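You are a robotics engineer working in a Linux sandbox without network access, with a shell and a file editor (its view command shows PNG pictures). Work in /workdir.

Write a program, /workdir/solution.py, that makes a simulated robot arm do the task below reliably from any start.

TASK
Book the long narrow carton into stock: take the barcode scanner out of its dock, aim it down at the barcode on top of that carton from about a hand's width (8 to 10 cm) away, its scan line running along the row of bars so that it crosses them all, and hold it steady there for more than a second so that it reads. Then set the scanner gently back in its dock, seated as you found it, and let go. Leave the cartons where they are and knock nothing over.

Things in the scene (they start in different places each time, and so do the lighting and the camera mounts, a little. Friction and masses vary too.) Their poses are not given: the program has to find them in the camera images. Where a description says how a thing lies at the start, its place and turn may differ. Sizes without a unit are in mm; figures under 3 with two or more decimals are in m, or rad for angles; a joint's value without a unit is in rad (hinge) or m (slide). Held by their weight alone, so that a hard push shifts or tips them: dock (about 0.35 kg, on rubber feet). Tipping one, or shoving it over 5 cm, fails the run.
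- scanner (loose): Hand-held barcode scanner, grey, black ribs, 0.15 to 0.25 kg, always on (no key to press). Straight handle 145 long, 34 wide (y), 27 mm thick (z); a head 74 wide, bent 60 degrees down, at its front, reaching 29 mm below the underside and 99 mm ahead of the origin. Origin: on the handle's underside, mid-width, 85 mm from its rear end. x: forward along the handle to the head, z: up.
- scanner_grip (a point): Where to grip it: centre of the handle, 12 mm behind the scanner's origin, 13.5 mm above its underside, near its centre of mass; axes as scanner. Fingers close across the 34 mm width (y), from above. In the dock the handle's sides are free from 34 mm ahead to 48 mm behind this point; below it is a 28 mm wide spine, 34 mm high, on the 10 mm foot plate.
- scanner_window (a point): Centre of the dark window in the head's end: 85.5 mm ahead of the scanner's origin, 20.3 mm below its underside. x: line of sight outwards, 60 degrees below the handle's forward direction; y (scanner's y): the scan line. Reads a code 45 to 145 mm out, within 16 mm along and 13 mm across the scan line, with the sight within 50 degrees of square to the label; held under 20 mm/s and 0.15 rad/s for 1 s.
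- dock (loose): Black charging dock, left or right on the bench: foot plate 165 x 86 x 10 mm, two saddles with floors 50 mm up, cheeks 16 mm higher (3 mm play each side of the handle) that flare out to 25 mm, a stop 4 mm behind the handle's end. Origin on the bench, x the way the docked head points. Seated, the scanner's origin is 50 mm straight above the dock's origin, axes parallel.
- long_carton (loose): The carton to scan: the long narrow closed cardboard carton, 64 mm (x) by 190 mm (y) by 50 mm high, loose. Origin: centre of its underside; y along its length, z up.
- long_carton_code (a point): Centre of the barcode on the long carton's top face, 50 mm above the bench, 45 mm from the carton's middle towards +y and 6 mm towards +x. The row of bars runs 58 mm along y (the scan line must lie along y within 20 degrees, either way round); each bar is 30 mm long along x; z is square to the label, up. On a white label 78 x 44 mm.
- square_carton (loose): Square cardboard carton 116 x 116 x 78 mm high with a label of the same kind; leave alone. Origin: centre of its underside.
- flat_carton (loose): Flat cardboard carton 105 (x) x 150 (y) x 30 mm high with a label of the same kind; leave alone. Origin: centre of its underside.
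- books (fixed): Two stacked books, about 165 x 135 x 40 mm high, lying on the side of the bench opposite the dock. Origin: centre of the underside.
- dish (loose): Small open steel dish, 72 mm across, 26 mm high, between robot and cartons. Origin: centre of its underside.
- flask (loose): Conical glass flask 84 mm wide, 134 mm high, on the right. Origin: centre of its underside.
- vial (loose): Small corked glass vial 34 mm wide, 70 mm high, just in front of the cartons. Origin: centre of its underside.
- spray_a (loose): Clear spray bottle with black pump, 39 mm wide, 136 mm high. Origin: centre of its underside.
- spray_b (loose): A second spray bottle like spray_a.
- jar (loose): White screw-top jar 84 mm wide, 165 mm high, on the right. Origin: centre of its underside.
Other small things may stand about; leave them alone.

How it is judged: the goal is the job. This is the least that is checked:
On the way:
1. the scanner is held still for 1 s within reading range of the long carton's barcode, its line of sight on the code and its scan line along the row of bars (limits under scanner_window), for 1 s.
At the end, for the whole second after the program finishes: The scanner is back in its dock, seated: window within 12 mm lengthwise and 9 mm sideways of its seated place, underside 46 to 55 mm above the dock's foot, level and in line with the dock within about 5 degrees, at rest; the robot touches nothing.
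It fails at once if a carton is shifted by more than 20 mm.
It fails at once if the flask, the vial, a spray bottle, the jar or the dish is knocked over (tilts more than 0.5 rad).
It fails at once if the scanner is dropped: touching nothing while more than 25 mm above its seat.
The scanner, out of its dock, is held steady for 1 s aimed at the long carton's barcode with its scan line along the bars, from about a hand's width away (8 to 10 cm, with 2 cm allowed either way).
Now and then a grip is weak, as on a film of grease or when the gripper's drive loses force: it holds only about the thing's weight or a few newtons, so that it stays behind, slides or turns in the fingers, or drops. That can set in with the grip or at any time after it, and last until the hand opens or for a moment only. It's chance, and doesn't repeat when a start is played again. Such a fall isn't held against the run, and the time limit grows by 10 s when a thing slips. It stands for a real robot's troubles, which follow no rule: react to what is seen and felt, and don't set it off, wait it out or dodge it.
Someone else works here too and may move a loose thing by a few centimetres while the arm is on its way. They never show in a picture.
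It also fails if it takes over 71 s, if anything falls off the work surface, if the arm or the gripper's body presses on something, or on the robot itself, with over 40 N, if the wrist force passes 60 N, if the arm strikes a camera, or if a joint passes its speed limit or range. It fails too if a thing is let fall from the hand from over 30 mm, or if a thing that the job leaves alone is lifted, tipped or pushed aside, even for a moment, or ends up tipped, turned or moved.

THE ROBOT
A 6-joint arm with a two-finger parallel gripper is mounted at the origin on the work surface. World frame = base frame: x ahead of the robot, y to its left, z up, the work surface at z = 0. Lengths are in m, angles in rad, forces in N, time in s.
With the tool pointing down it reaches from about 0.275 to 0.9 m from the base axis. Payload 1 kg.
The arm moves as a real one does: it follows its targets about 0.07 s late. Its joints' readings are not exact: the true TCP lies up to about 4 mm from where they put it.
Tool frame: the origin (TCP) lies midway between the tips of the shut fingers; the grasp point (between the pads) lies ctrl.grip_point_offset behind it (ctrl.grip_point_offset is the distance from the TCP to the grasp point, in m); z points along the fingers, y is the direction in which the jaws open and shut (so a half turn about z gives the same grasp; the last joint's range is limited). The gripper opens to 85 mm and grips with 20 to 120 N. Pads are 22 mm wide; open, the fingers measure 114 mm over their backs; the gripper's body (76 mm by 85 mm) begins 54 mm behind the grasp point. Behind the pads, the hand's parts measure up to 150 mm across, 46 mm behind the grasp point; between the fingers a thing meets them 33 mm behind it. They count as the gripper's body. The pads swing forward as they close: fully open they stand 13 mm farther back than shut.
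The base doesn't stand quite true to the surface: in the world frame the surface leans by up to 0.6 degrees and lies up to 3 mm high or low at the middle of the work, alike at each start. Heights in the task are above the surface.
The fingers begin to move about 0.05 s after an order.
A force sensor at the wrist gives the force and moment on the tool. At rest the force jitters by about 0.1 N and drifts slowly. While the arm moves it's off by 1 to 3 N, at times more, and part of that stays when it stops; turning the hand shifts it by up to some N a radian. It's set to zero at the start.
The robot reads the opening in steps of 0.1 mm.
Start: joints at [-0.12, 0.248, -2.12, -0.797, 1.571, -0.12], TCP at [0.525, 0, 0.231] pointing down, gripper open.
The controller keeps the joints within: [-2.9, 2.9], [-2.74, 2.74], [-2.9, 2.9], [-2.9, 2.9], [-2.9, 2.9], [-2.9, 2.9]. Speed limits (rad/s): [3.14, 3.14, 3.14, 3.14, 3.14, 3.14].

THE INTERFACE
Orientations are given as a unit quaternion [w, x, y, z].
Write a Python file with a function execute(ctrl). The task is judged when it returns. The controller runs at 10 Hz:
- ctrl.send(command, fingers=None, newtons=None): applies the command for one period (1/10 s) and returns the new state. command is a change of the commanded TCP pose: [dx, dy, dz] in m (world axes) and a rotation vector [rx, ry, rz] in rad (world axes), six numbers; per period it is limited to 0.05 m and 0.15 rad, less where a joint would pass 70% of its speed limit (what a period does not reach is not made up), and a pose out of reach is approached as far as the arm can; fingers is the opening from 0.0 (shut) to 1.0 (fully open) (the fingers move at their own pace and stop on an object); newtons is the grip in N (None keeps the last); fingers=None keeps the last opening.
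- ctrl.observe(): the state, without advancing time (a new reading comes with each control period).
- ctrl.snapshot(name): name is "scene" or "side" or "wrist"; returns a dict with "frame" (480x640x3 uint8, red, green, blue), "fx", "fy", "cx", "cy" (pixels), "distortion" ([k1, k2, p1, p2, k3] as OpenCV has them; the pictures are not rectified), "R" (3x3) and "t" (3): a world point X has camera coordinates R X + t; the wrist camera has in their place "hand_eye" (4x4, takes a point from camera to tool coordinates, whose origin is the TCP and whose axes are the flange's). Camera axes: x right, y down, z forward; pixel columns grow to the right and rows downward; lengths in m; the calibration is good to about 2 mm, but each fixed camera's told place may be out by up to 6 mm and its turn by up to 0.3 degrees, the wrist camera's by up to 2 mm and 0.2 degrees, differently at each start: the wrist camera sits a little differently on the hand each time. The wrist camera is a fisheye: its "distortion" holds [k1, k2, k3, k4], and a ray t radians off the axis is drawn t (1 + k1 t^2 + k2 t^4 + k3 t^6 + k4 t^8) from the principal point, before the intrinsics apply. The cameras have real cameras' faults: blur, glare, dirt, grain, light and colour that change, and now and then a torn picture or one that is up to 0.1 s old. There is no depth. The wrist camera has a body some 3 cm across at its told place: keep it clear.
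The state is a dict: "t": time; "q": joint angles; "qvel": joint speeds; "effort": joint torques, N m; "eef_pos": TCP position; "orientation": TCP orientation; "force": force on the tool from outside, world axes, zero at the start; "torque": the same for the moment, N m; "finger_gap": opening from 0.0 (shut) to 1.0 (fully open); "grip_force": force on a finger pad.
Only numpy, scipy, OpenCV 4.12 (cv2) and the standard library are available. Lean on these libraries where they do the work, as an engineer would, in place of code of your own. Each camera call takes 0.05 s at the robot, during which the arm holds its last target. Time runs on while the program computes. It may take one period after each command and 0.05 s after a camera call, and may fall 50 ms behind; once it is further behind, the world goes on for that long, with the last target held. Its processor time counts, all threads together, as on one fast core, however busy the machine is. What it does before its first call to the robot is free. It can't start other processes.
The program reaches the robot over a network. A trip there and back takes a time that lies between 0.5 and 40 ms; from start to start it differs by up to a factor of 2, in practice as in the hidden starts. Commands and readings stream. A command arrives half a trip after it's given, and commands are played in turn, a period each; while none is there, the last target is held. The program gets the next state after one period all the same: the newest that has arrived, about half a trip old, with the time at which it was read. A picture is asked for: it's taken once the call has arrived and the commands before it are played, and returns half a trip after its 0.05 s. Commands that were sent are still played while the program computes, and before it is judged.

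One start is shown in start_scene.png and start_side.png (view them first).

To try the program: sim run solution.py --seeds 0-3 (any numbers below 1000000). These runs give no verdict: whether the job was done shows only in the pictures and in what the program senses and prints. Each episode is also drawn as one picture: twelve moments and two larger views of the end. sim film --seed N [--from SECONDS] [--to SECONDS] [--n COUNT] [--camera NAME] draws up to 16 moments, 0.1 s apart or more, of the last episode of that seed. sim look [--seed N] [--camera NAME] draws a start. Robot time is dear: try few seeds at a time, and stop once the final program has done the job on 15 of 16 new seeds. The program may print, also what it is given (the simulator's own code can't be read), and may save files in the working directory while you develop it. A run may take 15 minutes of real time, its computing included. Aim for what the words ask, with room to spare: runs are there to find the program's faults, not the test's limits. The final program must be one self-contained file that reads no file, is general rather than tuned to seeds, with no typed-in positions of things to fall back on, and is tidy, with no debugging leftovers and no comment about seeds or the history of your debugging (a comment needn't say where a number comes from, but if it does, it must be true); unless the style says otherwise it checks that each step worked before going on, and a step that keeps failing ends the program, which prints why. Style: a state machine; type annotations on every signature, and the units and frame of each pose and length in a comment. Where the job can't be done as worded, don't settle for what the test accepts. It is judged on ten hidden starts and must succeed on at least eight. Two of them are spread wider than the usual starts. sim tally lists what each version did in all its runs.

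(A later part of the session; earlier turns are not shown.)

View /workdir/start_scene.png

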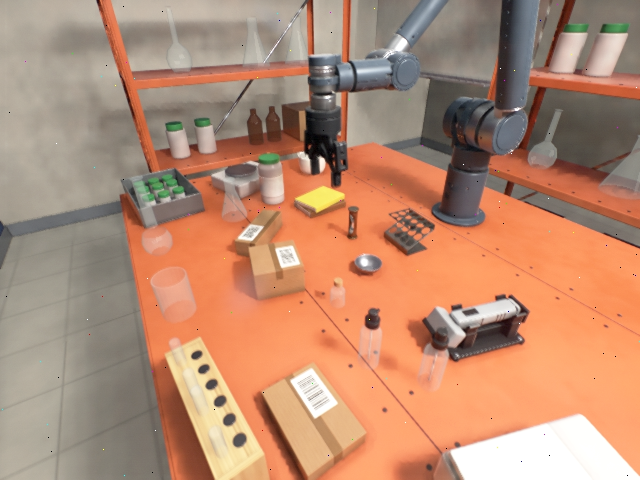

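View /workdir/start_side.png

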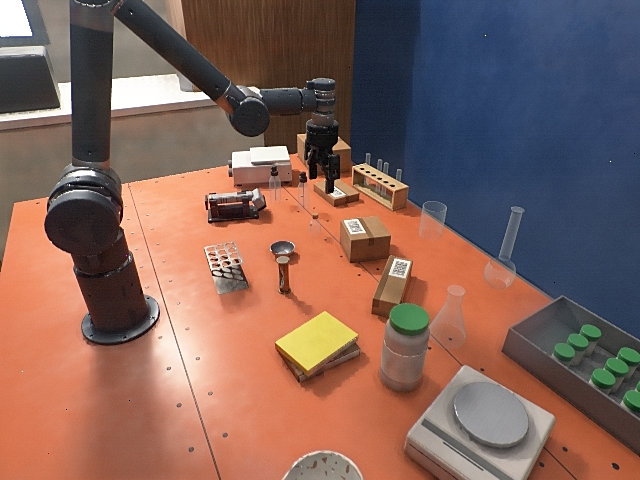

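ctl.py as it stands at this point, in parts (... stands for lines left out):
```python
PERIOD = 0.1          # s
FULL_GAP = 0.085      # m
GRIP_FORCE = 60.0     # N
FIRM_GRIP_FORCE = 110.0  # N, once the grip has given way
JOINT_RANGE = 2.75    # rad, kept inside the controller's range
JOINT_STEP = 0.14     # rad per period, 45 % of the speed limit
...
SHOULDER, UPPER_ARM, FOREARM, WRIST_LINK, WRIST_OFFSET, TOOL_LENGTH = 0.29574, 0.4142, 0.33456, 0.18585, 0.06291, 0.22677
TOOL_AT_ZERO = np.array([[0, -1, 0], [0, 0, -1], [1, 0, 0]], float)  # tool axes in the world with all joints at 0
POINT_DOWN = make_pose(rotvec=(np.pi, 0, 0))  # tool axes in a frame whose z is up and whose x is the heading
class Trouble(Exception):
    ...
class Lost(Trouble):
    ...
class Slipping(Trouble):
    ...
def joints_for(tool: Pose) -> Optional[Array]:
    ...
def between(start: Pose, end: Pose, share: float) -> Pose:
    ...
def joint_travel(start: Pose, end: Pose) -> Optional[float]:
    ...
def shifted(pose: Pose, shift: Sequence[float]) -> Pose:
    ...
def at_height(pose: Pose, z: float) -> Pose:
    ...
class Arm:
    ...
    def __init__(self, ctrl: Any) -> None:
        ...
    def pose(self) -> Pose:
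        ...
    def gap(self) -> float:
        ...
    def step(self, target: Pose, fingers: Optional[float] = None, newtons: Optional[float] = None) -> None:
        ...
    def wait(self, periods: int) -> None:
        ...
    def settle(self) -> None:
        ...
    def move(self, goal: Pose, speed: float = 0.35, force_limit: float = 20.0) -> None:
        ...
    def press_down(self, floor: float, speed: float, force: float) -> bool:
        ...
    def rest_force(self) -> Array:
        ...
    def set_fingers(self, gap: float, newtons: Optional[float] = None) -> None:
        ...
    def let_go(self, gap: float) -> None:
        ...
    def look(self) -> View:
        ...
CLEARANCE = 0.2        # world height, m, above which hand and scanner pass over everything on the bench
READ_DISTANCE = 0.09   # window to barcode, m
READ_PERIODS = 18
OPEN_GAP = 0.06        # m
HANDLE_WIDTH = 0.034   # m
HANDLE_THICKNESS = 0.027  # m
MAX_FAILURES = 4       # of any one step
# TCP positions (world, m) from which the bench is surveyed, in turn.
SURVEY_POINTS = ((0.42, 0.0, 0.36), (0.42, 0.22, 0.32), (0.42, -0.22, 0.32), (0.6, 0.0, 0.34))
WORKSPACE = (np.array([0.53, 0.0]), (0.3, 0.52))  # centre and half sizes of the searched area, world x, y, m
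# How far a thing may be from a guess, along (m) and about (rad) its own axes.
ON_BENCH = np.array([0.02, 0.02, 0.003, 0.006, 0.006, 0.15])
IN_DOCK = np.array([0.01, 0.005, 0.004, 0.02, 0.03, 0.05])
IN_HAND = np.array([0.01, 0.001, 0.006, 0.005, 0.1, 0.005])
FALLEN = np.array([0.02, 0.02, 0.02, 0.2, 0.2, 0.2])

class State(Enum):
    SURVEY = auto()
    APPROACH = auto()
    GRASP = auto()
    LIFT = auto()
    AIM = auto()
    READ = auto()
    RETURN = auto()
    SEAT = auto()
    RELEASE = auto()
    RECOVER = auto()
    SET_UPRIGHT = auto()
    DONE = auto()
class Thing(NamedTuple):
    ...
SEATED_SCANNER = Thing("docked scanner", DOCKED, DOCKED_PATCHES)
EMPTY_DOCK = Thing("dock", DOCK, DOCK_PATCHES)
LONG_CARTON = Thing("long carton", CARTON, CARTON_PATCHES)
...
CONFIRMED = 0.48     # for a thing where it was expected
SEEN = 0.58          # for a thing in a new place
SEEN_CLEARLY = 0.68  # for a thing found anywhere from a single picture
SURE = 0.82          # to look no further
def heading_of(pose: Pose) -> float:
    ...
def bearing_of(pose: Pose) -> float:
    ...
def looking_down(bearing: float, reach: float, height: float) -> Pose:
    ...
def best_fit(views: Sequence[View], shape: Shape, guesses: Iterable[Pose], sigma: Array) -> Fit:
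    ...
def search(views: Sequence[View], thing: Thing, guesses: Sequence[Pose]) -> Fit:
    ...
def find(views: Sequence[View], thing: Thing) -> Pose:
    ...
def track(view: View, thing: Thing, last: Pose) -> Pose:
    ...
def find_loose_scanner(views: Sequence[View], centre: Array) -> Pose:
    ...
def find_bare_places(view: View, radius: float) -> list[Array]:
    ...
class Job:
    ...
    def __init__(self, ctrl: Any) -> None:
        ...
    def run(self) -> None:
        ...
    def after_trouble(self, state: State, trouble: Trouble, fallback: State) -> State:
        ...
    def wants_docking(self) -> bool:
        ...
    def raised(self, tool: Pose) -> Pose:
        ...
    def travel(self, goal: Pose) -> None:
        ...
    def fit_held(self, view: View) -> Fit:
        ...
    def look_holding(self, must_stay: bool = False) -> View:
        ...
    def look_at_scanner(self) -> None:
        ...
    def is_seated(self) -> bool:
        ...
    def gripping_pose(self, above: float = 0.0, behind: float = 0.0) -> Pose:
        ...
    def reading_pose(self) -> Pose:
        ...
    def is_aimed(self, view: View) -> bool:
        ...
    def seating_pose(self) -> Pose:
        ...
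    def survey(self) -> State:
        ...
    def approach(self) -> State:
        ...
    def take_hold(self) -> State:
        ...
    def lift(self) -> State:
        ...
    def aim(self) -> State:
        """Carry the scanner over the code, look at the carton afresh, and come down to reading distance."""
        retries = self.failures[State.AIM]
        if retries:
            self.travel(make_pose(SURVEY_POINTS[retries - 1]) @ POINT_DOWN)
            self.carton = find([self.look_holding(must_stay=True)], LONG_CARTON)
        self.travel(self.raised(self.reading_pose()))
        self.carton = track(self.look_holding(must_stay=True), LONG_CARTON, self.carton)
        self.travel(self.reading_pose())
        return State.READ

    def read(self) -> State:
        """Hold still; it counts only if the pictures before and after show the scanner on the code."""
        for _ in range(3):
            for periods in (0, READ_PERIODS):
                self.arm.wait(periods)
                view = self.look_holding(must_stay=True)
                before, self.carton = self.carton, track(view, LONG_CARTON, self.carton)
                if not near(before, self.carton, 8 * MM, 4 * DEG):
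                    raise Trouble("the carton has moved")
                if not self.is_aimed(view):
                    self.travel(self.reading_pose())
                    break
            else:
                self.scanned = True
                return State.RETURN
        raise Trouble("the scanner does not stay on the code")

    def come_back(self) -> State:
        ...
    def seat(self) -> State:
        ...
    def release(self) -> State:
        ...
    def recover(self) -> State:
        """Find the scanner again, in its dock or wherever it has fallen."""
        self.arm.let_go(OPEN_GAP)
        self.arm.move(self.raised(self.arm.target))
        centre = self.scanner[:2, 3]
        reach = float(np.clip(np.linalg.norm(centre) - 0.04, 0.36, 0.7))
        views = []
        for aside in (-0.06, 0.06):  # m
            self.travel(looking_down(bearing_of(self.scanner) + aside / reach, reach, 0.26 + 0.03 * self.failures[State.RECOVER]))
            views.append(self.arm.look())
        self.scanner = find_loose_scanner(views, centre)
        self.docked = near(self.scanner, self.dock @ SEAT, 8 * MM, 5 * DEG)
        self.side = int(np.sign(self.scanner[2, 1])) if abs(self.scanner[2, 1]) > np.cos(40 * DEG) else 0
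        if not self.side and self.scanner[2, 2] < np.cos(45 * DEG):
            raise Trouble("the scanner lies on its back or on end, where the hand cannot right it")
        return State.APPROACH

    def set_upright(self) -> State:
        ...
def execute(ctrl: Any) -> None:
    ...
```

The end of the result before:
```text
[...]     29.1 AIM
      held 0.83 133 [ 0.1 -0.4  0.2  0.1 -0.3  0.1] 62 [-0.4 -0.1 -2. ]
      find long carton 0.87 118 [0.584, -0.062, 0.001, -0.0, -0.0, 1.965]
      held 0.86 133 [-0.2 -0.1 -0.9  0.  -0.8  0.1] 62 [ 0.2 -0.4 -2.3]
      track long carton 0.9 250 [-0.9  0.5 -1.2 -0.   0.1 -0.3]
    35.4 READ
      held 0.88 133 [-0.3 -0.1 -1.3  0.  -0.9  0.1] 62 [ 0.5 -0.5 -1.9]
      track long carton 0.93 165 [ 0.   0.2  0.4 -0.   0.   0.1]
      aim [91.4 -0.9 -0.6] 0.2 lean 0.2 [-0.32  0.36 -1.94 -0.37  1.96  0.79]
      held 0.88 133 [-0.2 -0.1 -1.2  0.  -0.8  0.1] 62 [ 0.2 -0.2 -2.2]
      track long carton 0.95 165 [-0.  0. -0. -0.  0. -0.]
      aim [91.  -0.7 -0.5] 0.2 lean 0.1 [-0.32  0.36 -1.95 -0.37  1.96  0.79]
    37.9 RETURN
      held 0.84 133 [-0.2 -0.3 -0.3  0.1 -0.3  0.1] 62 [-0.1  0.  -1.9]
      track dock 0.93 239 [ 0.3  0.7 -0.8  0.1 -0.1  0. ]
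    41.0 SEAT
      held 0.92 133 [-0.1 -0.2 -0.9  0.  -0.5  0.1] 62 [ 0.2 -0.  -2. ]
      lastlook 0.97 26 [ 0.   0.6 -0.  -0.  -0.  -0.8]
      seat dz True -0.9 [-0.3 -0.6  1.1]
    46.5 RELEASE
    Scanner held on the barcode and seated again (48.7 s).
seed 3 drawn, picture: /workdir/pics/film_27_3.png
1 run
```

```bash
cd /workdir; cat > side.py <<'E'


_aim=Job.aim; _D={'n':0}
def _a(self):
    if _D['n']: return _aim(self)
    _D['n']=1; left=self.dock[1,3]>0
    p=(.45,.06,.12) if left else (.47,-.17,.12)
    T=make_pose(p)@make_pose(rotvec=(0,0,(-1.57 if left else 1.57)))@make_pose(rotvec=((-1 if left else 1)*57*DEG,0,0))@POINT_DOWN
    self.travel(T); self.arm.let_go(.08); self.arm.wait(5); raise Lost('forced')
Job.aim=_a
E
cat full.py side.py rec.py > devside.py; sim run devside.py --seeds 3,100 | grep -v -e "in dock" -e "track docked"
```

```text
seed 3: ran (33.33 s, 2.35 s of it while the program computed)
  peaks (forces smoothed over 0.04 s; joint_speed as a share of its limit): {'wrist_N': 3.12, 'joint_speed': 0.37}
  printed:
    data/run_025_32a9.pkl
    0.5 SURVEY
      find docked scanner 0.87 717 [0.438, 0.319, 0.002, -0.002, -0.002, 0.058]
      find long carton 0.92 500 [0.584, -0.062, 0.001, -0.001, -0.0, 1.965]
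    3.5 APPROACH
    7.0 GRASP
    8.7 LIFT
      held 0.9 133 [-0.4  0.1 -1.6  0.2  1.7  0. ] 66 [-0.1 -0.3 -1.9]
    9.5 AIM
    15.1 s, AIM: forced.
    15.1 RECOVER
      loose 0.97 409 [0.399 0.079 0.022] [180.  -1. -93.]
    20.8 s, RECOVER: the scanner lies on its back or on end, where the hand cannot right it.
    20.8 RECOVER
      loose 0.98 351 [0.4   0.079 0.024] [-178.    0.  -93.]
    24.5 s, RECOVER: the scanner lies on its back or on end, where the hand cannot right it.
    24.5 RECOVER
      loose 0.98 351 [0.4   0.079 0.024] [-178.   -0.  -93.]
    28.1 s, RECOVER: the scanner lies on its back or on end, where the hand cannot right it.
    28.1 RECOVER
      loose 0.98 351 [0.4   0.079 0.023] [-178.   -0.  -93.]
    31.6 s, RECOVER: the scanner lies on its back or on end, where the hand cannot right it.
    Giving up: RECOVER failed 4 times.
    The job is not done (31.6 s).
seed 100: ran (33.52 s, 2.46 s of it while the program computed)
  peaks (forces smoothed over 0.04 s; joint_speed as a share of its limit): {'wrist_N': 3.18, 'joint_speed': 0.31}
  printed:
    data/run_025_ecf4.pkl
    0.5 SURVEY
      find docked scanner 0.85 793 [0.37, -0.39, -0.003, 0.003, -0.002, -0.29]
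      find long carton 0.96 500 [0.577, 0.276, 0.002, -0.001, 0.0, 0.978]
    3.5 APPROACH
    7.2 GRASP
    8.9 LIFT
      held 0.92 133 [-0.8  0.2 -0.1 -0.1 -0.5 -0. ] 62 [-0.2 -0.1 -1.5]
    9.8 AIM
    15.6 s, AIM: forced.
    15.6 RECOVER
      loose 0.88 397 [ 0.416 -0.187  0.024] [180.  -0. 104.]
    21.2 s, RECOVER: the scanner lies on its back or on end, where the hand cannot right it.
    21.2 RECOVER
      loose 0.95 393 [ 0.417 -0.188  0.026] [-180.    1.  104.]
    24.8 s, RECOVER: the scanner lies on its back or on end, where the hand cannot right it.
    24.8 RECOVER
      loose 0.96 392 [ 0.417 -0.188  0.025] [-180.    1.  104.]
    28.3 s, RECOVER: the scanner lies on its back or on end, where the hand cannot right it.
    28.3 RECOVER
      loose 0.97 388 [ 0.417 -0.188  0.025] [180.   1. 104.]
    31.8 s, RECOVER: the scanner lies on its back or on end, where the hand cannot right it.
    Giving up: RECOVER failed 4 times.
    The job is not done (31.8 s).
seed 3 drawn, picture: /workdir/pics/film_29_3.png
seed 100 drawn, picture: /workdir/pics/film_29_100.png
2 run
```

```bash
cd /workdir; cat > side.py <<'E'


_aim=Job.aim; _D={'n':0}
def _a(self):
    if _D['n']: return _aim(self)
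    _D['n']=1; left=self.dock[1,3]>0; sg=1 if left else -1
    b=(68 if left else -88)*DEG
    # scanner tangential, top leaning outwards
    S=make_pose(rotvec=(0,0,b))@make_pose((.42,0,.05),(0,0,-sg*1.57))@make_pose(rotvec=(0,-8*DEG,0))@make_pose(rotvec=(-sg*58*DEG,0,0))@inverse(GRIP)
    self.travel(S@inverse(self.held)); print(self.arm.press_down(0,.015,2.)); self.arm.let_go(.048)
    self.arm.move(self.arm.target@make_pose((0,0,-.06)),.08); raise Lost('forced')
Job.aim=_a
E
cat full.py side.py rec.py > devside.py; sim run devside.py --seeds 3,100 | grep -v -e "in dock" -e "track docked"
```

```text
seed 3: stopped at 71.00 s: out of time (71.0 s, 1.86 s of it while the program computed)
  peaks (forces smoothed over 0.04 s; joint_speed as a share of its limit): {'wrist_N': 4.23, 'joint_speed': 0.43}
  printed:
    data/run_027_85f4.pkl
    0.5 SURVEY
      find docked scanner 0.87 717 [0.438, 0.319, 0.002, -0.002, -0.002, 0.058]
      find long carton 0.92 500 [0.584, -0.062, 0.001, -0.001, -0.0, 1.965]
    3.5 APPROACH
    7.0 GRASP
    8.7 LIFT
      held 0.89 133 [-0.1  0.  -0.3  0.2 -0.8 -0.1] 63 [-0.2 -0.1 -2.2]
    9.5 AIM
    True
    16.1 s, AIM: forced.
    16.1 RECOVER
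      loose 0.88 465 [0.163 0.397 0.025] [-91.  -7. -14.]
    21.9 APPROACH
      lying 0.91 [-0.8  0.6  0.9  2.5 -0.   0.4]
      lying 0.76 [ 1.5  4.4  0.5  0.6 -0.1 -0.4]
    26.4 GRASP
      lying 0.62 [ 1.2 -2.6 -0.2 -0.1  0.2 -0.8]
    28.3 SET_UPRIGHT
      bare 29 0.155
    39.4 RECOVER
      loose 0.96 398 [-0.018  0.466  0.014] [ -0. -10. 178.]
    45.5 APPROACH
      lying 0.96 [-0.6 -0.3 -0.  -0.4  0.7  0.2]
      lying 0.89 [-0.1  0.4 -0.5 -0.3 -0.9  0.1]
    49.6 GRASP
      lying 0.85 [-0.   0.5 -1.4 -0.3 -1.  -0.3]
    51.5 LIFT
      held 0.83 136 [ 0.1  0.3 -7.8 -0.2 -1.6 -0.4] 63 [-0.5 -0.4 -2.1]
    52.4 AIM
      held 0.8 135 [ 0.5  0.1 -4.5 -0.1 -0.7 -0.2] 63 [-0.1 -0.  -1.8]
      find long carton 0.87 124 [0.584, -0.062, 0.001, -0.0, -0.0, 1.965]
      held 0.86 134 [ 0.4  0.3 -5.  -0.1 -0.6 -0.3] 63 [ 0.2  0.1 -1.7]
      track long carton 0.93 250 [-0.9  0.4 -1.2 -0.   0.1 -0.3]
    60.6 READ
      held 0.86 134 [ 0.3  0.3 -5.5 -0.1 -0.7 -0.2] 63 [ 0.2  0.1 -2.1]
      track long carton 0.89 168 [ 0.   0.2  0.4 -0.   0.   0.1]
      aim [91.1 -1.  -0.2] 0.2 lean 0.2 [-0.33  0.35 -1.93 -0.34  1.97  0.77]
      held 0.87 134 [ 0.4  0.3 -5.1 -0.1 -0.5 -0.2] 63 [ 0.1 -0.3 -2. ]
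      track long carton 0.97 168 [-0.1 -0.  -0.1 -0.   0.  -0.1]
      aim [90.8 -0.6 -0.2] 0.1 lean 0.1 [-0.33  0.35 -1.93 -0.34  1.97  0.77]
    63.1 RETURN
      held 0.84 135 [ 0.4  0.1 -4.6 -0.1 -0.6 -0.2] 63 [-0.1  0.  -2. ]
      track dock 0.93 241 [ 0.9  1.  -0.3  0.1 -0.   0.3]
    66.1 SEAT
      held 0.91 134 [ 0.3  0.2 -5.2 -0.1 -0.6 -0.2] 63 [ 0.3  0.3 -2.1]
      lastlook 0.95 35 [-0.7  0.7  0.2 -0.  -0.   0. ]
seed 100: stopped at 71.00 s: out of time (71.0 s, 1.91 s of it while the program computed)
  peaks (forces smoothed over 0.04 s; joint_speed as a share of its limit): {'wrist_N': 6.43, 'joint_speed': 0.43}
  printed:
    data/run_027_f9af.pkl
    0.5 SURVEY
      find docked scanner 0.85 793 [0.37, -0.39, -0.003, 0.003, -0.002, -0.29]
      find long carton 0.96 500 [0.577, 0.276, 0.002, -0.001, 0.0, 0.978]
    3.6 APPROACH
    7.2 GRASP
    9.0 LIFT
      held 0.92 133 [-0.8  0.2 -0.1 -0.1 -0.4  0. ] 62 [-0.2  0.1 -1.5]
    9.9 AIM
    True
    16.7 s, AIM: forced.
    16.7 RECOVER
      loose 0.85 459 [ 0.019 -0.428  0.024] [93. -9. -7.]
    22.2 APPROACH
      lying 0.96 [0.  2.2 1.4 0.9 0.3 0.6]
      lying 0.94 [-0.4 -1.7 -0.3 -1.5  0.2  0. ]
    26.4 GRASP
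      lying 0.69 [-0.7 -0.2 -0.1 -1.7  0.8 -0.7]
    28.1 SET_UPRIGHT
      bare 69 0.18
    39.3 RECOVER
      loose 0.97 405 [ 0.047 -0.411  0.011] [   0.  -10. -169.]
    45.2 APPROACH
      lying 0.97 [-2.1  0.2 -1.1 -0.7  0.5  0. ]
      lying 0.9 [ 0.2 -0.4 -0.4 -0.1 -0.7 -0.1]
    49.8 GRASP
      lying 0.87 [ 0.3 -0.1 -0.  -0.1 -0.6  0. ]
    51.6 LIFT
      held 0.88 135 [-0.   0.  -5.1 -0.2 -0.4  0.1] 63 [-0.4  1.3 -1.3]
    52.5 AIM
      held 0.9 135 [ 0.2  0.  -4.4 -0.2 -0.2  0.1] 63 [ 0.   0.1 -1.6]
      find long carton 0.96 250 [0.578, 0.276, 0.001, 0.0, 0.0, 0.98]
      held 0.9 135 [ 0.1 -0.  -4.8 -0.2 -0.4  0.1] 63 [ 0.5  0.7 -1.8]
      track long carton 0.89 209 [-1.2  1.2  0.4  0.  -0.  -0.1]
    60.8 READ
      held 0.88 135 [ 0.1 -0.  -4.9 -0.2 -0.3  0.1] 63 [ 0.4  0.5 -1.7]
      track long carton 0.97 170 [-0.5  0.1 -0.  -0.  -0.   0.1]
      aim [90.6  0.5 -0.6] 0.1 lean 0.0 [ 0.45  0.54 -1.56 -0.05  1.32 -0.46]
      held 0.88 135 [ 0.  -0.  -4.9 -0.2 -0.4  0.1] 63 [ 0.6  0.6 -1.4]
      track long carton 0.97 170 [ 0.  0. -0. -0. -0. -0.]
      aim [90.4  0.3 -0.4] 0.1 lean 0.0 [ 0.45  0.54 -1.56 -0.05  1.32 -0.46]
    63.3 RETURN
      held 0.88 135 [ 0.   0.1 -4.8 -0.2 -0.2  0.1] 63 [-0.2  0.1 -1.4]
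      track dock 0.97 240 [ 0.4 -0.3 -0.2 -0.  -0.1 -0.4]
    67.0 SEAT
      held 0.92 135 [ 0.1  0.1 -4.6 -0.2 -0.1  0.1] 63 [-0.4 -0.  -1.5]
      lastlook 1.0 27 [-0.   0.  -0.  -0.   0.   0.1]
seed 3 drawn, picture: /workdir/pics/film_31_3.png
seed 100 drawn, picture: /workdir/pics/film_31_100.png
2 run
```

```bash
cd /workdir; sim film --seed 100 --from 27 --to 42 --n 12 --camera side; python3 - <<'E'
s=open('ctl.py').read()
def rep(a,b):
    global s
    assert s.count(a)==1,(a,s.count(a)); s=s.replace(a,b)
def between(a,b,new):
    global s
    i=s.index(a); j=s.index(b,i); s=s[:i]+new+s[j:]
between("        retries = self.failures[State.AIM]","        self.travel(self.reading_pose())\n        return State.READ",'''        self.travel(self.raised(self.reading_pose()))
        view = self.look_holding(must_stay=True)
        try:
            self.carton = track(view, LONG_CARTON, self.carton)
        except Trouble:
            self.travel(make_pose(SURVEY_POINTS[self.failures[State.AIM]]) @ POINT_DOWN)
            self.carton = find([self.look_holding(must_stay=True)], LONG_CARTON)
            raise
''')
between("        self.arm.move(self.raised(self.arm.target))\n        centre","        self.docked = near",'''        retries = self.failures[State.RECOVER]
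        last_seen = make_pose((*self.scanner[:2, 3], 0.25 + 0.03 * retries), (0, 0, heading_of(self.scanner)))
        places = [last_seen @ make_pose((-0.03, aside, 0)) @ POINT_DOWN for aside in (-0.05, 0.05)]
        if retries % 2 or any(joints_for(place) is None for place in places):
            places = [looking_down(bearing_of(last_seen) + aside, 0.5, last_seen[2, 3]) for aside in (-0.12, 0.12)]
        views = []
        for place in places:
            self.travel(place)
            views.append(self.arm.look())
        self.scanner = find_loose_scanner(views, last_seen[:2, 3])
''')
rep("(0.3, 0.52))","(0.33, 0.56))")
open('ctl.py','w').write(s)
E
cat vis.py ctl.py > full.py; grep -v '# DBG' full.py > quiet.py; cat quiet.py | sed -n '/^# -* arm/,$p'; awk 'length>120{print FILENAME": "FNR": "length}' quiet.py
```

```text
picture: /workdir/pics/part_0_100.png
# ---------------------------------------------------------------- arm

PERIOD = 0.1          # s
FULL_GAP = 0.085      # m
GRIP_FORCE = 60.0     # N
FIRM_GRIP_FORCE = 110.0  # N, once the grip has given way
JOINT_RANGE = 2.75    # rad, kept inside the controller's range
JOINT_STEP = 0.14     # rad per period, 45 % of the speed limit
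# Arm geometry, m: shoulder height, links, sideways offset of the wrist, wrist centre to TCP.
SHOULDER, UPPER_ARM, FOREARM, WRIST_LINK, WRIST_OFFSET, TOOL_LENGTH = 0.29574, 0.4142, 0.33456, 0.18585, 0.06291, 0.22677
TOOL_AT_ZERO = np.array([[0, -1, 0], [0, 0, -1], [1, 0, 0]], float)  # tool axes in the world with all joints at 0
POINT_DOWN = make_pose(rotvec=(np.pi, 0, 0))  # tool axes in a frame whose z is up and whose x is the heading


class Trouble(Exception):
    """A step did not work."""


class Lost(Trouble):
    """The scanner is no longer between the fingers."""


class Slipping(Trouble):
    """The scanner is still held, but has moved between the fingers."""


def joints_for(tool: Pose) -> Optional[Array]:
    """Joint angles (rad, elbow up) for a TCP pose in the world; None if it is not comfortably in reach."""
    wrist = tool[:3, 3] - TOOL_LENGTH * tool[:3, 2]
    radius = np.hypot(wrist[0], wrist[1])
    if radius < 0.2:
        return None
    base = np.arctan2(wrist[1], wrist[0]) - np.arcsin(WRIST_OFFSET / radius)
    local = make_pose(rotvec=(0, 0, -base))[:3, :3] @ tool[:3, :3] @ TOOL_AT_ZERO.T
    pitch, bend, roll = Rotation.from_matrix(local).as_euler("YZY")
    out = np.sqrt(radius ** 2 - WRIST_OFFSET ** 2) - WRIST_LINK * np.sin(pitch)
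    up = wrist[2] - WRIST_LINK * np.cos(pitch) - SHOULDER
    cosine = (out ** 2 + up ** 2 - UPPER_ARM ** 2 - FOREARM ** 2) / (2 * UPPER_ARM * FOREARM)
    if cosine > np.cos(0.4) or abs(bend - np.pi / 2) > 1.15:
        return None
    elbow = np.arccos(max(cosine, -1))
    shoulder = np.arctan2(out, up) - np.arctan2(FOREARM * np.sin(elbow), UPPER_ARM + FOREARM * np.cos(elbow))
    joints = np.array([base, shoulder, -elbow, pitch - shoulder - elbow, bend, -roll])
    return joints if np.abs(joints).max() <= JOINT_RANGE else None


def between(start: Pose, end: Pose, share: float) -> Pose:
    gap = offset(start, end) * share
    return start @ make_pose(gap[:3], gap[3:])


def joint_travel(start: Pose, end: Pose) -> Optional[float]:
    """Fastest joint's rate (rad per whole path) on the straight path between TCP poses; None if it is not passable."""
    path = [joints_for(between(start, end, share)) for share in np.linspace(0, 1, 13)[1:]]
    if any(joints is None for joints in path):
        return None
    travel = float(np.abs(np.diff(path, axis=0)).max()) * 12
    return travel if travel < 12 else None


def shifted(pose: Pose, shift: Sequence[float]) -> Pose:
    """A world pose moved along the world axes, m."""
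    return make_pose(shift) @ pose


def at_height(pose: Pose, z: float) -> Pose:
    """A world pose moved straight up or down to height z, m."""
    return shifted(pose, (0, 0, z - pose[2, 3]))


class Arm:
    """Straight-line motion that watches the grip and the wrist force."""

    def __init__(self, ctrl: Any) -> None:
        self.ctrl = ctrl
        self.state = ctrl.observe()
        self.holding = False
        self.target = self.pose  # commanded TCP pose in the world
        self.wait(3)
        self.settle()

    @property
    def pose(self) -> Pose:
        """Measured TCP pose in the world."""
        pose = make_pose(self.state["eef_pos"])
        pose[:3, :3] = Rotation.from_quat(self.state["orientation"], scalar_first=True).as_matrix()
        return pose

    @property
    def gap(self) -> float:
        """Finger opening, m."""
        return self.state["finger_gap"] * FULL_GAP

    def step(self, target: Pose, fingers: Optional[float] = None, newtons: Optional[float] = None) -> None:
        """Command a nearby TCP pose (world) for one period, gripping harder if the pads lose force."""
        if self.holding and self.state["grip_force"] < GRIP_FORCE / 2:
            fingers, newtons = 0.0, FIRM_GRIP_FORCE
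        change = np.r_[target[:3, 3] - self.target[:3, 3], rotvec_of(target @ inverse(self.target))]
        self.state = self.ctrl.send(change, fingers=fingers, newtons=newtons)
        self.target = target
        if self.holding and self.gap < 0.02:
            self.holding = False
            raise Lost("the scanner slipped out of the fingers")

    def wait(self, periods: int) -> None:
        for _ in range(periods):
            self.step(self.target)

    def settle(self) -> None:
        """Wait until the arm stands still, then take its reading as the commanded pose."""
        still = 0
        for _ in range(12):
            before = self.pose
            self.wait(1)
            still = still + 1 if near(before, self.pose, 0.4 * MM, 0.003) else 0
            if still == 2:
                break
        if not near(self.target, self.pose, 1.2 * MM, 0.005):
            self.target = self.pose

    def move(self, goal: Pose, speed: float = 0.35, force_limit: float = 20.0) -> None:
        """Go straight to a TCP pose (world) at a peak speed (m/s); stop if the force changes by force_limit (N)."""
        start, rest = self.target, self.state["force"].copy()
        travel = joint_travel(start, goal)
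        if travel is None:
            raise Trouble(f"no way to {goal[:3, 3].round(3)} within the arm's reach")
        gap = offset(start, goal)
        distance, angle = np.linalg.norm(gap[:3]), np.linalg.norm(gap[3:])
        periods = max(np.pi / 2 * max(distance / (speed * PERIOD), angle / 0.13, travel / JOINT_STEP),
                      2 + 20 * np.sqrt(distance))
        for share in 0.5 - 0.5 * np.cos(np.linspace(0, np.pi, int(periods) + 2)[1:]):
            previous = self.target
            self.step(between(start, goal, share))
            if np.linalg.norm(self.state["force"] - rest) > force_limit:
                self.step(previous)
                self.step(between(start, goal, max(0.0, share - 0.01 / max(distance, 0.01))))
                raise Trouble("the hand met something on its way")

    def press_down(self, floor: float, speed: float, force: float) -> bool:
        """Lower the TCP at speed (m/s) to height floor (world, m); True once it is pushed up with force (N)."""
        rest = self.rest_force()
        while self.target[2, 3] > floor:
            self.step(shifted(self.target, (0, 0, -speed * PERIOD)))
            if self.state["force"][2] - rest[2] > force:
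                self.step(at_height(self.target, self.pose[2, 3]))
                return True
        return False

    def rest_force(self) -> Array:
        """Wrist force (world, N) averaged over a short stop."""
        readings = []
        for _ in range(2):
            self.wait(1)
            readings.append(self.state["force"])
        return np.mean(readings, axis=0)

    def set_fingers(self, gap: float, newtons: Optional[float] = None) -> None:
        """Order an opening (m) and wait until the fingers stop."""
        self.step(self.target, gap / FULL_GAP, newtons)
        for _ in range(15):
            before = self.gap
            self.wait(1)
            if abs(self.gap - before) < 0.3 * MM:
                break

    def let_go(self, gap: float) -> None:
        """Open the fingers to a gap, m."""
        self.holding = False
        self.set_fingers(gap)

    def look(self) -> View:
        """A wrist picture taken at rest."""
        self.settle()
        shot = self.ctrl.snapshot("wrist")
        return View(shot, self.pose, self.gap)


# ---------------------------------------------------------------- the job

CLEARANCE = 0.2        # world height, m, above which hand and scanner pass over everything on the bench
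READ_DISTANCE = 0.09   # window to barcode, m
READ_PERIODS = 18
OPEN_GAP = 0.06        # m
HANDLE_WIDTH = 0.034   # m
HANDLE_THICKNESS = 0.027  # m
MAX_FAILURES = 4       # of any one step
# TCP positions (world, m) from which the bench is surveyed, in turn.
SURVEY_POINTS = ((0.42, 0.0, 0.36), (0.42, 0.22, 0.32), (0.42, -0.22, 0.32), (0.6, 0.0, 0.34))
WORKSPACE = (np.array([0.53, 0.0]), (0.33, 0.56))  # centre and half sizes of the searched area, world x, y, m
# How far a thing may be from a guess, along (m) and about (rad) its own axes.
ON_BENCH = np.array([0.02, 0.02, 0.003, 0.006, 0.006, 0.15])
IN_DOCK = np.array([0.01, 0.005, 0.004, 0.02, 0.03, 0.05])
IN_HAND = np.array([0.01, 0.001, 0.006, 0.005, 0.1, 0.005])
FALLEN = np.array([0.02, 0.02, 0.02, 0.2, 0.2, 0.2])


class State(Enum):
    SURVEY = auto()
    APPROACH = auto()
    GRASP = auto()
    LIFT = auto()
    AIM = auto()
    READ = auto()
    RETURN = auto()
    SEAT = auto()
    RELEASE = auto()
    RECOVER = auto()
    SET_UPRIGHT = auto()
    DONE = auto()


class Thing(NamedTuple):
    name: str
    shape: Shape
    patches: list[Patch]


SEATED_SCANNER = Thing("docked scanner", DOCKED, DOCKED_PATCHES)
EMPTY_DOCK = Thing("dock", DOCK, DOCK_PATCHES)
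LONG_CARTON = Thing("long carton", CARTON, CARTON_PATCHES)
# Contour support that is enough ...
CONFIRMED = 0.48     # for a thing where it was expected
SEEN = 0.58          # for a thing in a new place
SEEN_CLEARLY = 0.68  # for a thing found anywhere from a single picture
SURE = 0.82          # to look no further


def heading_of(pose: Pose) -> float:
    """Direction of a world pose's x axis about the vertical, rad."""
    return float(np.arctan2(pose[1, 0], pose[0, 0]))


def bearing_of(pose: Pose) -> float:
    """Direction from the base to a world pose, about the vertical, rad."""
    return float(np.arctan2(pose[1, 3], pose[0, 3]))


def looking_down(bearing: float, reach: float, height: float) -> Pose:
    """TCP pose (world) pointing down with the camera outwards, at a bearing (rad), reach and height (m)."""
    return make_pose(rotvec=(0, 0, bearing)) @ make_pose((reach, 0, height)) @ POINT_DOWN


def best_fit(views: Sequence[View], shape: Shape, guesses: Iterable[Pose], sigma: Array) -> Fit:
    return max((fit_shape(views, shape, guess, sigma) for guess in guesses), key=lambda fit: fit.support)


def search(views: Sequence[View], thing: Thing, guesses: Sequence[Pose]) -> Fit:
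    """Best fit from coarse world poses (best first); unless it is a sure one, also from around the first few."""
    fit = best_fit(views, thing.shape, guesses, ON_BENCH)
    if fit.support >= SURE:
        return fit
    around = [guess @ make_pose((x * MM, y * MM, 0)) for guess in guesses[:2]
              for x, y in product((-14, 0, 14), repeat=2) if x or y]
    return best_fit(views, thing.shape, [fit.pose] + around, ON_BENCH)


def find(views: Sequence[View], thing: Thing) -> Pose:
    """World pose of a thing anywhere in the workspace, from all views together or else from one of them."""
    for some in [views] + [[view] for view in reversed(views) if len(views) > 1]:
        fit = search(some, thing, sweep(some, thing.patches, *WORKSPACE, np.arange(0, 360, 10) * DEG, 14))
        if fit.support >= (SEEN if len(some) > 1 else SEEN_CLEARLY):
            return fit.pose
    raise Trouble(f"the {thing.name} was not found")


def track(view: View, thing: Thing, last: Pose) -> Pose:
    """World pose of a thing last seen at a world pose, even if it has been pushed aside since."""
    fit = fit_shape([view], thing.shape, last, ON_BENCH)
    if fit.support < SURE:
        headings = heading_of(last) + np.arange(-42, 43, 6) * DEG
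        guesses = sweep([view], thing.patches, last[:2, 3], (0.08, 0.08), headings, 6)
        other = search([view], thing, [at_height(guess, last[2, 3]) for guess in guesses])
        if other.support > fit.support + (0.1 if near(last, fit.pose, 6 * MM, 3 * DEG) else 0.0):
            fit = other
    if fit.support < (CONFIRMED if near(last, fit.pose, 6 * MM, 3 * DEG) else SEEN):
        raise Trouble(f"the {thing.name} is not in sight")
    return fit.pose


def find_loose_scanner(views: Sequence[View], centre: Array) -> Pose:
    """World pose of a scanner lying on the bench or on some low thing, near centre (world x, y, m)."""
    fits = []
    for base in (0, 45):  # height of what it lies on, mm
        for place in sweep(views, loose_patches(base), centre, (0.25, 0.25), np.arange(0, 360, 10) * DEG, 4):
            guesses = [shifted(place @ rest, (0, 0, base * MM)) for rest in RESTING_POSES]
            fits += [fit_shape(views, SCANNER, guess, FALLEN, (12, 9, 7, 5)) for guess in guesses]
    fits.sort(key=lambda fit: -fit.support)
    fit = best_fit(views, SCANNER, [fit.pose for fit in fits[:4]], FALLEN)
    if fit.support < CONFIRMED:
        raise Trouble("the scanner was not found")
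    return fit.pose


def find_bare_places(view: View, radius: float) -> list[Array]:
    """Centres (world x, y, m) of bare discs of bench of a radius (m), nearest the camera first."""
    steps = CELL * np.arange(-80, 81)
    x, y = np.meshgrid(view.camera[0, 3] + steps, view.camera[1, 3] + steps)
    grid = np.dstack([x, y, np.full_like(x, 0.02)])
    colours = view.colours(view.project(grid)) + 8
    tint = cv2.medianBlur(colours[..., 2] / colours[..., 0], 5)  # clear glass shows as a change of tint
    bare = (np.abs(tint - cv2.GaussianBlur(tint, (0, 0), 3)) < 0.022) & (shade_map(view, Shade.BENCH, grid) > 0)
    room = CELL * distance_transform_edt(np.pad(cv2.medianBlur(bare.astype(np.uint8), 3), 1))[1:-1, 1:-1]
    places = grid[::4, ::4, :2][room[::4, ::4] >= radius]
    return sorted(places, key=lambda place: np.linalg.norm(place - view.camera[:2, 3]))


class Job:
    """The state machine: each state's method does one step, checks it and names the next state."""

    def __init__(self, ctrl: Any) -> None:
        self.arm = Arm(ctrl)
        # The tool in the scanner's frame for a perfect grip; on the handle the pads stand 2 mm back.
        self.grasp = GRIP @ POINT_DOWN @ make_pose((0, 0, ctrl.grip_point_offset - 2 * MM))
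        self.held = inverse(self.grasp)  # the scanner in the tool frame
        self.dock = self.carton = self.scanner = np.eye(4)  # world poses, set by the survey
        self.docked = True  # whether the scanner, when not held, lies in its dock
        self.side = 0       # +1 or -1 while it lies with its +y or -y side up
        self.scanned = False
        self.failures = dict.fromkeys(State, 0)
        self.given_up = False

    def run(self) -> None:
        steps: dict[State, tuple[Callable[[], State], State]] = {  # the step, and where to go on if it fails
            State.SURVEY: (self.survey, State.SURVEY),
            State.APPROACH: (self.approach, State.RECOVER),
            State.GRASP: (self.take_hold, State.APPROACH),
            State.LIFT: (self.lift, State.APPROACH),
            State.AIM: (self.aim, State.AIM),
            State.READ: (self.read, State.AIM),
            State.RETURN: (self.come_back, State.RETURN),
            State.SEAT: (self.seat, State.RETURN),
            State.RELEASE: (self.release, State.RECOVER),
< truncated lines 334-352 >
...print(f"Giving up: {state.name} failed {MAX_FAILURES} times.")
            self.given_up = True
            return State.RETURN if self.arm.holding and state in (State.AIM, State.READ) else State.DONE
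        if isinstance(trouble, Lost):
            self.scanner = self.arm.pose @ self.held
            return State.RECOVER
        return State.RETURN if isinstance(trouble, Slipping) else fallback

    # Helpers

    def wants_docking(self) -> bool:
        """Whether all that is left to do is to have the scanner in its dock."""
        return self.scanned or self.given_up

    def raised(self, tool: Pose) -> Pose:
        """A TCP pose (world) lifted, if need be, until hand and scanner clear everything on the bench."""
        lowest = transform(tool @ self.held, SCANNER.points)[:, 2].min() - 6 * MM if self.arm.holding else tool[2, 3]
        return shifted(tool, (0, 0, max(0.0, CLEARANCE - min(lowest, tool[2, 3]))))

    def travel(self, goal: Pose) -> None:
        """Go to a TCP pose (world), crossing the bench only at a clear height, and round the base if need be."""
        here = self.arm.target
        if np.linalg.norm(goal[:2, 3] - here[:2, 3]) <= 0.03 and np.linalg.norm(offset(here, goal)[3:]) <= 0.3:
            self.arm.move(goal)
            return
        route = [self.raised(here), self.raised(goal), goal]
        if joint_travel(route[0], route[1]) is None:
            route.insert(1, looking_down((bearing_of(here) + bearing_of(goal)) / 2, 0.48, 0.3))
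        for waypoint in route:
            if not near(self.arm.target, waypoint, MM, DEG):
                self.arm.move(waypoint)

    def fit_held(self, view: View) -> Fit:
        """The held scanner (world pose), where it was in the hand or slid and turned between the pads."""
        fit = fit_shape([view], SCANNER, view.tool @ self.held, IN_HAND)
        if fit.support < 0.7:
            pads = view.tool @ inverse(self.grasp) @ GRIP
            guesses = [pads @ make_pose((0, 0, z * MM), (0, pitch * DEG, 0)) @ make_pose((x * MM, 0, 0)) @ inverse(GRIP)
                       for x, z, pitch in product((-8, 4, 16), (0, -14), range(-48, 49, 8))]
            other = best_fit([view], SCANNER, guesses, IN_HAND)
            if other.support > fit.support + 0.08:
                fit = other
        return fit

    def look_holding(self, must_stay: bool = False) -> View:
        """Measure how the scanner lies in the hand; return the picture with the scanner masked out."""
        view = self.arm.look()
        fit, expected = self.fit_held(view), view.tool @ self.held
        if fit.support < 0.35:
            raise Trouble("the scanner cannot be made out in the hand")
        if not near(expected, fit.pose, 3.5 * MM, 2.5 * DEG):
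            self.held = inverse(view.tool) @ fit.pose
        if not near(expected, fit.pose, 6 * MM, 4 * DEG):
            self.arm.step(self.arm.target, 0.0, FIRM_GRIP_FORCE)
            if must_stay:
                raise Slipping("the scanner shifted in the fingers")
        view.hide(SCANNER.boxes, fit.pose)
        return view

    def look_at_scanner(self) -> None:
        """Update the world pose of the scanner where it lies, and of the dock if it lies there."""
        view = self.arm.look()
        if self.docked:
            both = track(view, SEATED_SCANNER, self.dock)
            fit = fit_shape([view], SCANNER, both @ SEAT, IN_DOCK)
            view.hide(SCANNER.boxes, fit.pose)
            dock = fit_shape([view], DOCK, both, ON_BENCH)
            self.dock = dock.pose if dock.support >= SEEN and dock.count >= 80 else both
        else:
            fit = fit_shape([view], SCANNER, self.scanner, FALLEN / 4)
        if fit.support < CONFIRMED:
            raise Trouble("the scanner is not where it was")
        self.scanner = fit.pose

    def is_seated(self) -> bool:
        """Whether the scanner was last seen lying in its seat, with room to spare."""
        error = offset(self.dock @ SEAT, self.scanner)
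        return bool(np.all(np.abs(error) <= (6 * MM, 5 * MM, 4.5 * MM, 3 * DEG, 2.5 * DEG, 3.5 * DEG)))

    def gripping_pose(self, above: float = 0.0, behind: float = 0.0) -> Pose:
        """TCP pose (world) on the handle of the lying scanner, or above and behind that (m, along the hand's axes)."""
        if not self.docked:
            above += 5 * MM  # keeps the fingertips off what it lies on
        return (self.scanner @ GRIP @ make_pose(rotvec=(-self.side * np.pi / 2, 0, 0))
                @ make_pose((-behind, 0, above)) @ inverse(GRIP) @ self.grasp)

    def reading_pose(self) -> Pose:
        """TCP pose (world) that aims the held scanner at the code, as squarely and handily as the arm can."""
        options = []
        for side, lean in product((0, np.pi), np.arange(0, 31, 10) * DEG):
            window = (self.carton @ CODE @ make_pose(rotvec=(0, 0, side)) @ make_pose(rotvec=(0, np.pi / 2 - lean, 0))
                      @ make_pose((-READ_DISTANCE, 0, 0)))
            tool = window @ inverse(self.held @ WINDOW)
            above = self.raised(tool)
            if joint_travel(above, tool) is not None:
                turning = np.abs(joints_for(tool) - self.arm.state["q"]).max()
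                options.append((turning + 6 * lean, tool))
        if not options:
            raise Trouble("the barcode is out of reach")
        return min(options, key=lambda option: option[0])[1]

    def is_aimed(self, view: View) -> bool:
        """Whether the code lies on the line of sight at reading distance, its row along the scan line."""
        code = inverse(view.tool @ self.held @ WINDOW) @ self.carton @ CODE  # in the window's frame
        return bool(np.abs(code[:3, 3] - (READ_DISTANCE, 0, 0)).max() <= 5 * MM and abs(code[1, 1]) >= np.cos(5 * DEG))

    def seating_pose(self) -> Pose:
        """TCP pose (world) at which the held scanner is seated."""
        return self.dock @ SEAT @ inverse(self.held)

    # States

    def survey(self) -> State:
        """Find the docked scanner and the long carton in two views of the bench."""
        views = [self.arm.look()]
        self.travel(make_pose(SURVEY_POINTS[self.failures[State.SURVEY]]) @ POINT_DOWN)
        views.append(self.arm.look())
        self.dock, self.carton = find(views, SEATED_SCANNER), find(views, LONG_CARTON)
        self.scanner = self.dock @ SEAT
        self.arm.step(self.arm.target, OPEN_GAP / FULL_GAP)
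        return State.APPROACH

    def approach(self) -> State:
        """Bring the open fingers above the handle, looking again at each stage."""
        self.travel(self.raised(self.gripping_pose(behind=0.02)))
        self.look_at_scanner()
        if self.wants_docking() and self.docked and self.is_seated():
            return State.DONE
        for _ in range(3):
            aimed_at = self.scanner
            self.arm.move(self.gripping_pose(above=0.055), force_limit=10.0)
            self.look_at_scanner()
            if near(aimed_at, self.scanner, 6 * MM, 4 * DEG):
                return State.GRASP
        raise Trouble("the scanner does not stay in one place")

    def take_hold(self) -> State:
        """Lower the fingers around the handle and close them."""
        aimed_at = self.scanner
        self.arm.move(self.gripping_pose(), 0.1, force_limit=6.0)
        self.look_at_scanner()
        if not near(aimed_at, self.scanner, 4 * MM, 3 * DEG):
            raise Trouble("the scanner has moved")
        self.arm.set_fingers(0.0, GRIP_FORCE)
        gap, force = self.arm.gap, self.arm.state["grip_force"]
        if abs(gap - (HANDLE_THICKNESS if self.side else HANDLE_WIDTH)) > 4 * MM or force < GRIP_FORCE / 2:
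            self.arm.set_fingers(OPEN_GAP)
            raise Trouble(f"no firm grip on the handle ({gap / MM:.0f} mm, {force:.0f} N)")
        self.held = inverse(self.arm.pose) @ self.scanner
        self.arm.holding = True
        return State.SET_UPRIGHT if self.side else State.LIFT

    def lift(self) -> State:
        """Lift the scanner a little; if it does not come along properly, set it back and let go."""
        start = self.arm.target
        self.arm.move(shifted(start, (0, 0, 0.018)), 0.06)
        try:
            self.look_holding(must_stay=True)
        except Lost:
            raise
        except Trouble as trouble:
            self.arm.press_down(start[2, 3], 0.025, 3.5)
            self.arm.let_go(OPEN_GAP)
            raise Trouble(str(trouble)) from None
        return State.RETURN if self.wants_docking() else State.AIM

    def aim(self) -> State:
        """Carry the scanner over the code, look at the carton afresh, and come down to reading distance."""
        self.travel(self.raised(self.reading_pose()))
        view = self.look_holding(must_stay=True)
        try:
            self.carton = track(view, LONG_CARTON, self.carton)
        except Trouble:
            self.travel(make_pose(SURVEY_POINTS[self.failures[State.AIM]]) @ POINT_DOWN)
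            self.carton = find([self.look_holding(must_stay=True)], LONG_CARTON)
            raise
        self.travel(self.reading_pose())
        return State.READ

    def read(self) -> State:
        """Hold still; it counts only if the pictures before and after show the scanner on the code."""
        for _ in range(3):
            for periods in (0, READ_PERIODS):
                self.arm.wait(periods)
                view = self.look_holding(must_stay=True)
                before, self.carton = self.carton, track(view, LONG_CARTON, self.carton)
                if not near(before, self.carton, 8 * MM, 4 * DEG):
                    raise Trouble("the carton has moved")
                if not self.is_aimed(view):
                    self.travel(self.reading_pose())
                    break
            else:
                self.scanned = True
                return State.RETURN
        raise Trouble("the scanner does not stay on the code")

    def come_back(self) -> State:
        """Look at the empty dock from beside it, where the scanner does not hide it."""
        sides = (0.125, -0.16) if self.dock[1, 3] < 0 else (-0.16, 0.125)  # along the dock's y, m; inner side first
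        places = [self.raised(self.dock @ SEAT @ make_pose((-0.015, side, 0)) @ self.grasp) for side in sides]
        places = [place for place in places if joints_for(place) is not None] or places
        self.travel(places[self.failures[State.RETURN] % len(places)])
        view = self.look_holding()
        seen = track(view, EMPTY_DOCK, self.dock) if self.failures[State.RETURN] < 2 else find([view], EMPTY_DOCK)
        if not near(seen, self.dock, 2.5 * MM, 1.5 * DEG):
            self.dock = seen
        return State.SEAT

    def seat(self) -> State:
        """Lower the scanner between the cheeks until the saddles carry it."""
        self.travel(shifted(self.seating_pose(), (0, 0, 0.04)))
        fit = fit_shape([self.look_holding()], DOCK, self.dock, ON_BENCH)
        if fit.count >= 20 and (fit.support < 0.3 or not near(fit.pose, self.dock, 6 * MM, 4 * DEG)):
            raise Trouble("the dock is not where it was")
        goal = self.seating_pose()
        self.arm.move(shifted(goal, (0, 0, 0.03)), force_limit=8.0)
        felt = (self.arm.press_down(goal[2, 3] + 5 * MM, 0.025, 3.5)
                or self.arm.press_down(goal[2, 3] - 7 * MM, 0.007, 2.0))
        if not felt or self.arm.pose[2, 3] - goal[2, 3] > 3 * MM:
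            tool = self.look_holding().tool
            if not near(tool @ self.held, self.dock @ SEAT, 6 * MM, 6 * DEG):
                raise Trouble("the scanner did not come to rest in its seat")
        return State.RELEASE

    def release(self) -> State:
        """Let go, withdraw, and check that the scanner lies seated."""
        self.arm.let_go(OPEN_GAP)
        self.scanner, self.docked = self.dock @ SEAT, True
        self.arm.move(shifted(self.arm.target, (0, 0, 0.05)), 0.15)
        self.arm.move(self.gripping_pose(above=0.11))
        self.look_at_scanner()
        if not self.is_seated():
            raise Trouble("the scanner is not seated")
        return State.DONE if self.wants_docking() else State.APPROACH

    def recover(self) -> State:
        """Find the scanner again, in its dock or wherever it has fallen."""
        self.arm.let_go(OPEN_GAP)
        retries = self.failures[State.RECOVER]
        last_seen = make_pose((*self.scanner[:2, 3], 0.25 + 0.03 * retries), (0, 0, heading_of(self.scanner)))
        places = [last_seen @ make_pose((-0.03, aside, 0)) @ POINT_DOWN for aside in (-0.05, 0.05)]
        if retries % 2 or any(joints_for(place) is None for place in places):
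            places = [looking_down(bearing_of(last_seen) + aside, 0.5, last_seen[2, 3]) for aside in (-0.12, 0.12)]
        views = []
        for place in places:
            self.travel(place)
            views.append(self.arm.look())
        self.scanner = find_loose_scanner(views, last_seen[:2, 3])
        self.docked = near(self.scanner, self.dock @ SEAT, 8 * MM, 5 * DEG)
        self.side = int(np.sign(self.scanner[2, 1])) if abs(self.scanner[2, 1]) > np.cos(40 * DEG) else 0
        if not self.side and self.scanner[2, 2] < np.cos(45 * DEG):
            raise Trouble("the scanner lies on its back or on end, where the hand cannot right it")
        return State.APPROACH

    def set_upright(self) -> State:
        """Roll a scanner picked up on its side past its tipping angle, set it down, and let it settle upright."""
        bearing = np.sign(self.dock[1, 3]) * (62 + 15 * self.failures[State.SET_UPRIGHT]) * DEG
        self.travel(looking_down(bearing, 0.42, 0.32))
        view = self.arm.look()
        view.hide(SCANNER.boxes, view.tool @ self.held)
        # The scanner just above a bare disc, in a frame at its centre whose x points the way the hand leans.
        leaning = (make_pose((-0.045, 0, 0.055), (0, 0, -self.side * np.pi / 2)) @ make_pose(rotvec=(0, -12 * DEG, 0))
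                   @ make_pose(rotvec=(self.side * 35 * DEG, 0, 0)) @ inverse(GRIP))
        goals = (make_pose((x, y, 0), (0, 0, np.arctan2(y, x))) @ leaning @ inverse(self.held)
                 for x, y in find_bare_places(view, 0.12) if np.hypot(x, y) > 0.42)
        goal = next((goal for goal in goals if joint_travel(self.raised(goal), goal) is not None), None)
        if goal is None:
            raise Trouble("there is no bare place within reach to stand the scanner up in")
        self.travel(self.raised(goal))
        self.arm.move(goal, 0.2, force_limit=7.0)
        if not self.arm.press_down(goal[2, 3] - 0.03, 0.015, 2.0):
            raise Trouble("the bench was not felt")
        self.scanner = self.arm.pose @ self.held
        self.arm.let_go(HANDLE_THICKNESS + 14 * MM)
        self.arm.move(self.arm.target @ make_pose((0, 0, -0.06)), 0.08)
        return State.RECOVER


def execute(ctrl: Any) -> None:
    Job(ctrl).run()
quiet.py: 296: 122
quiet.py: 381: 124
quiet.py: 382: 127
quiet.py: 383: 130
quiet.py: 401: 121
```

View /workdir/pics/part_0_100.png

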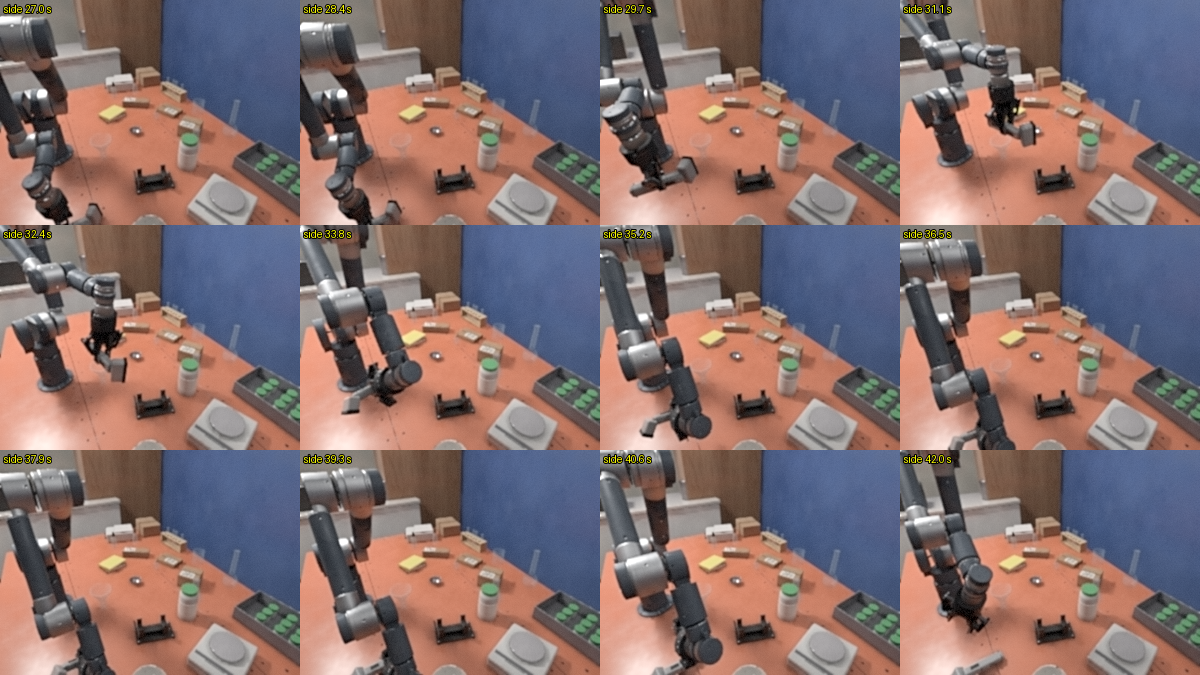

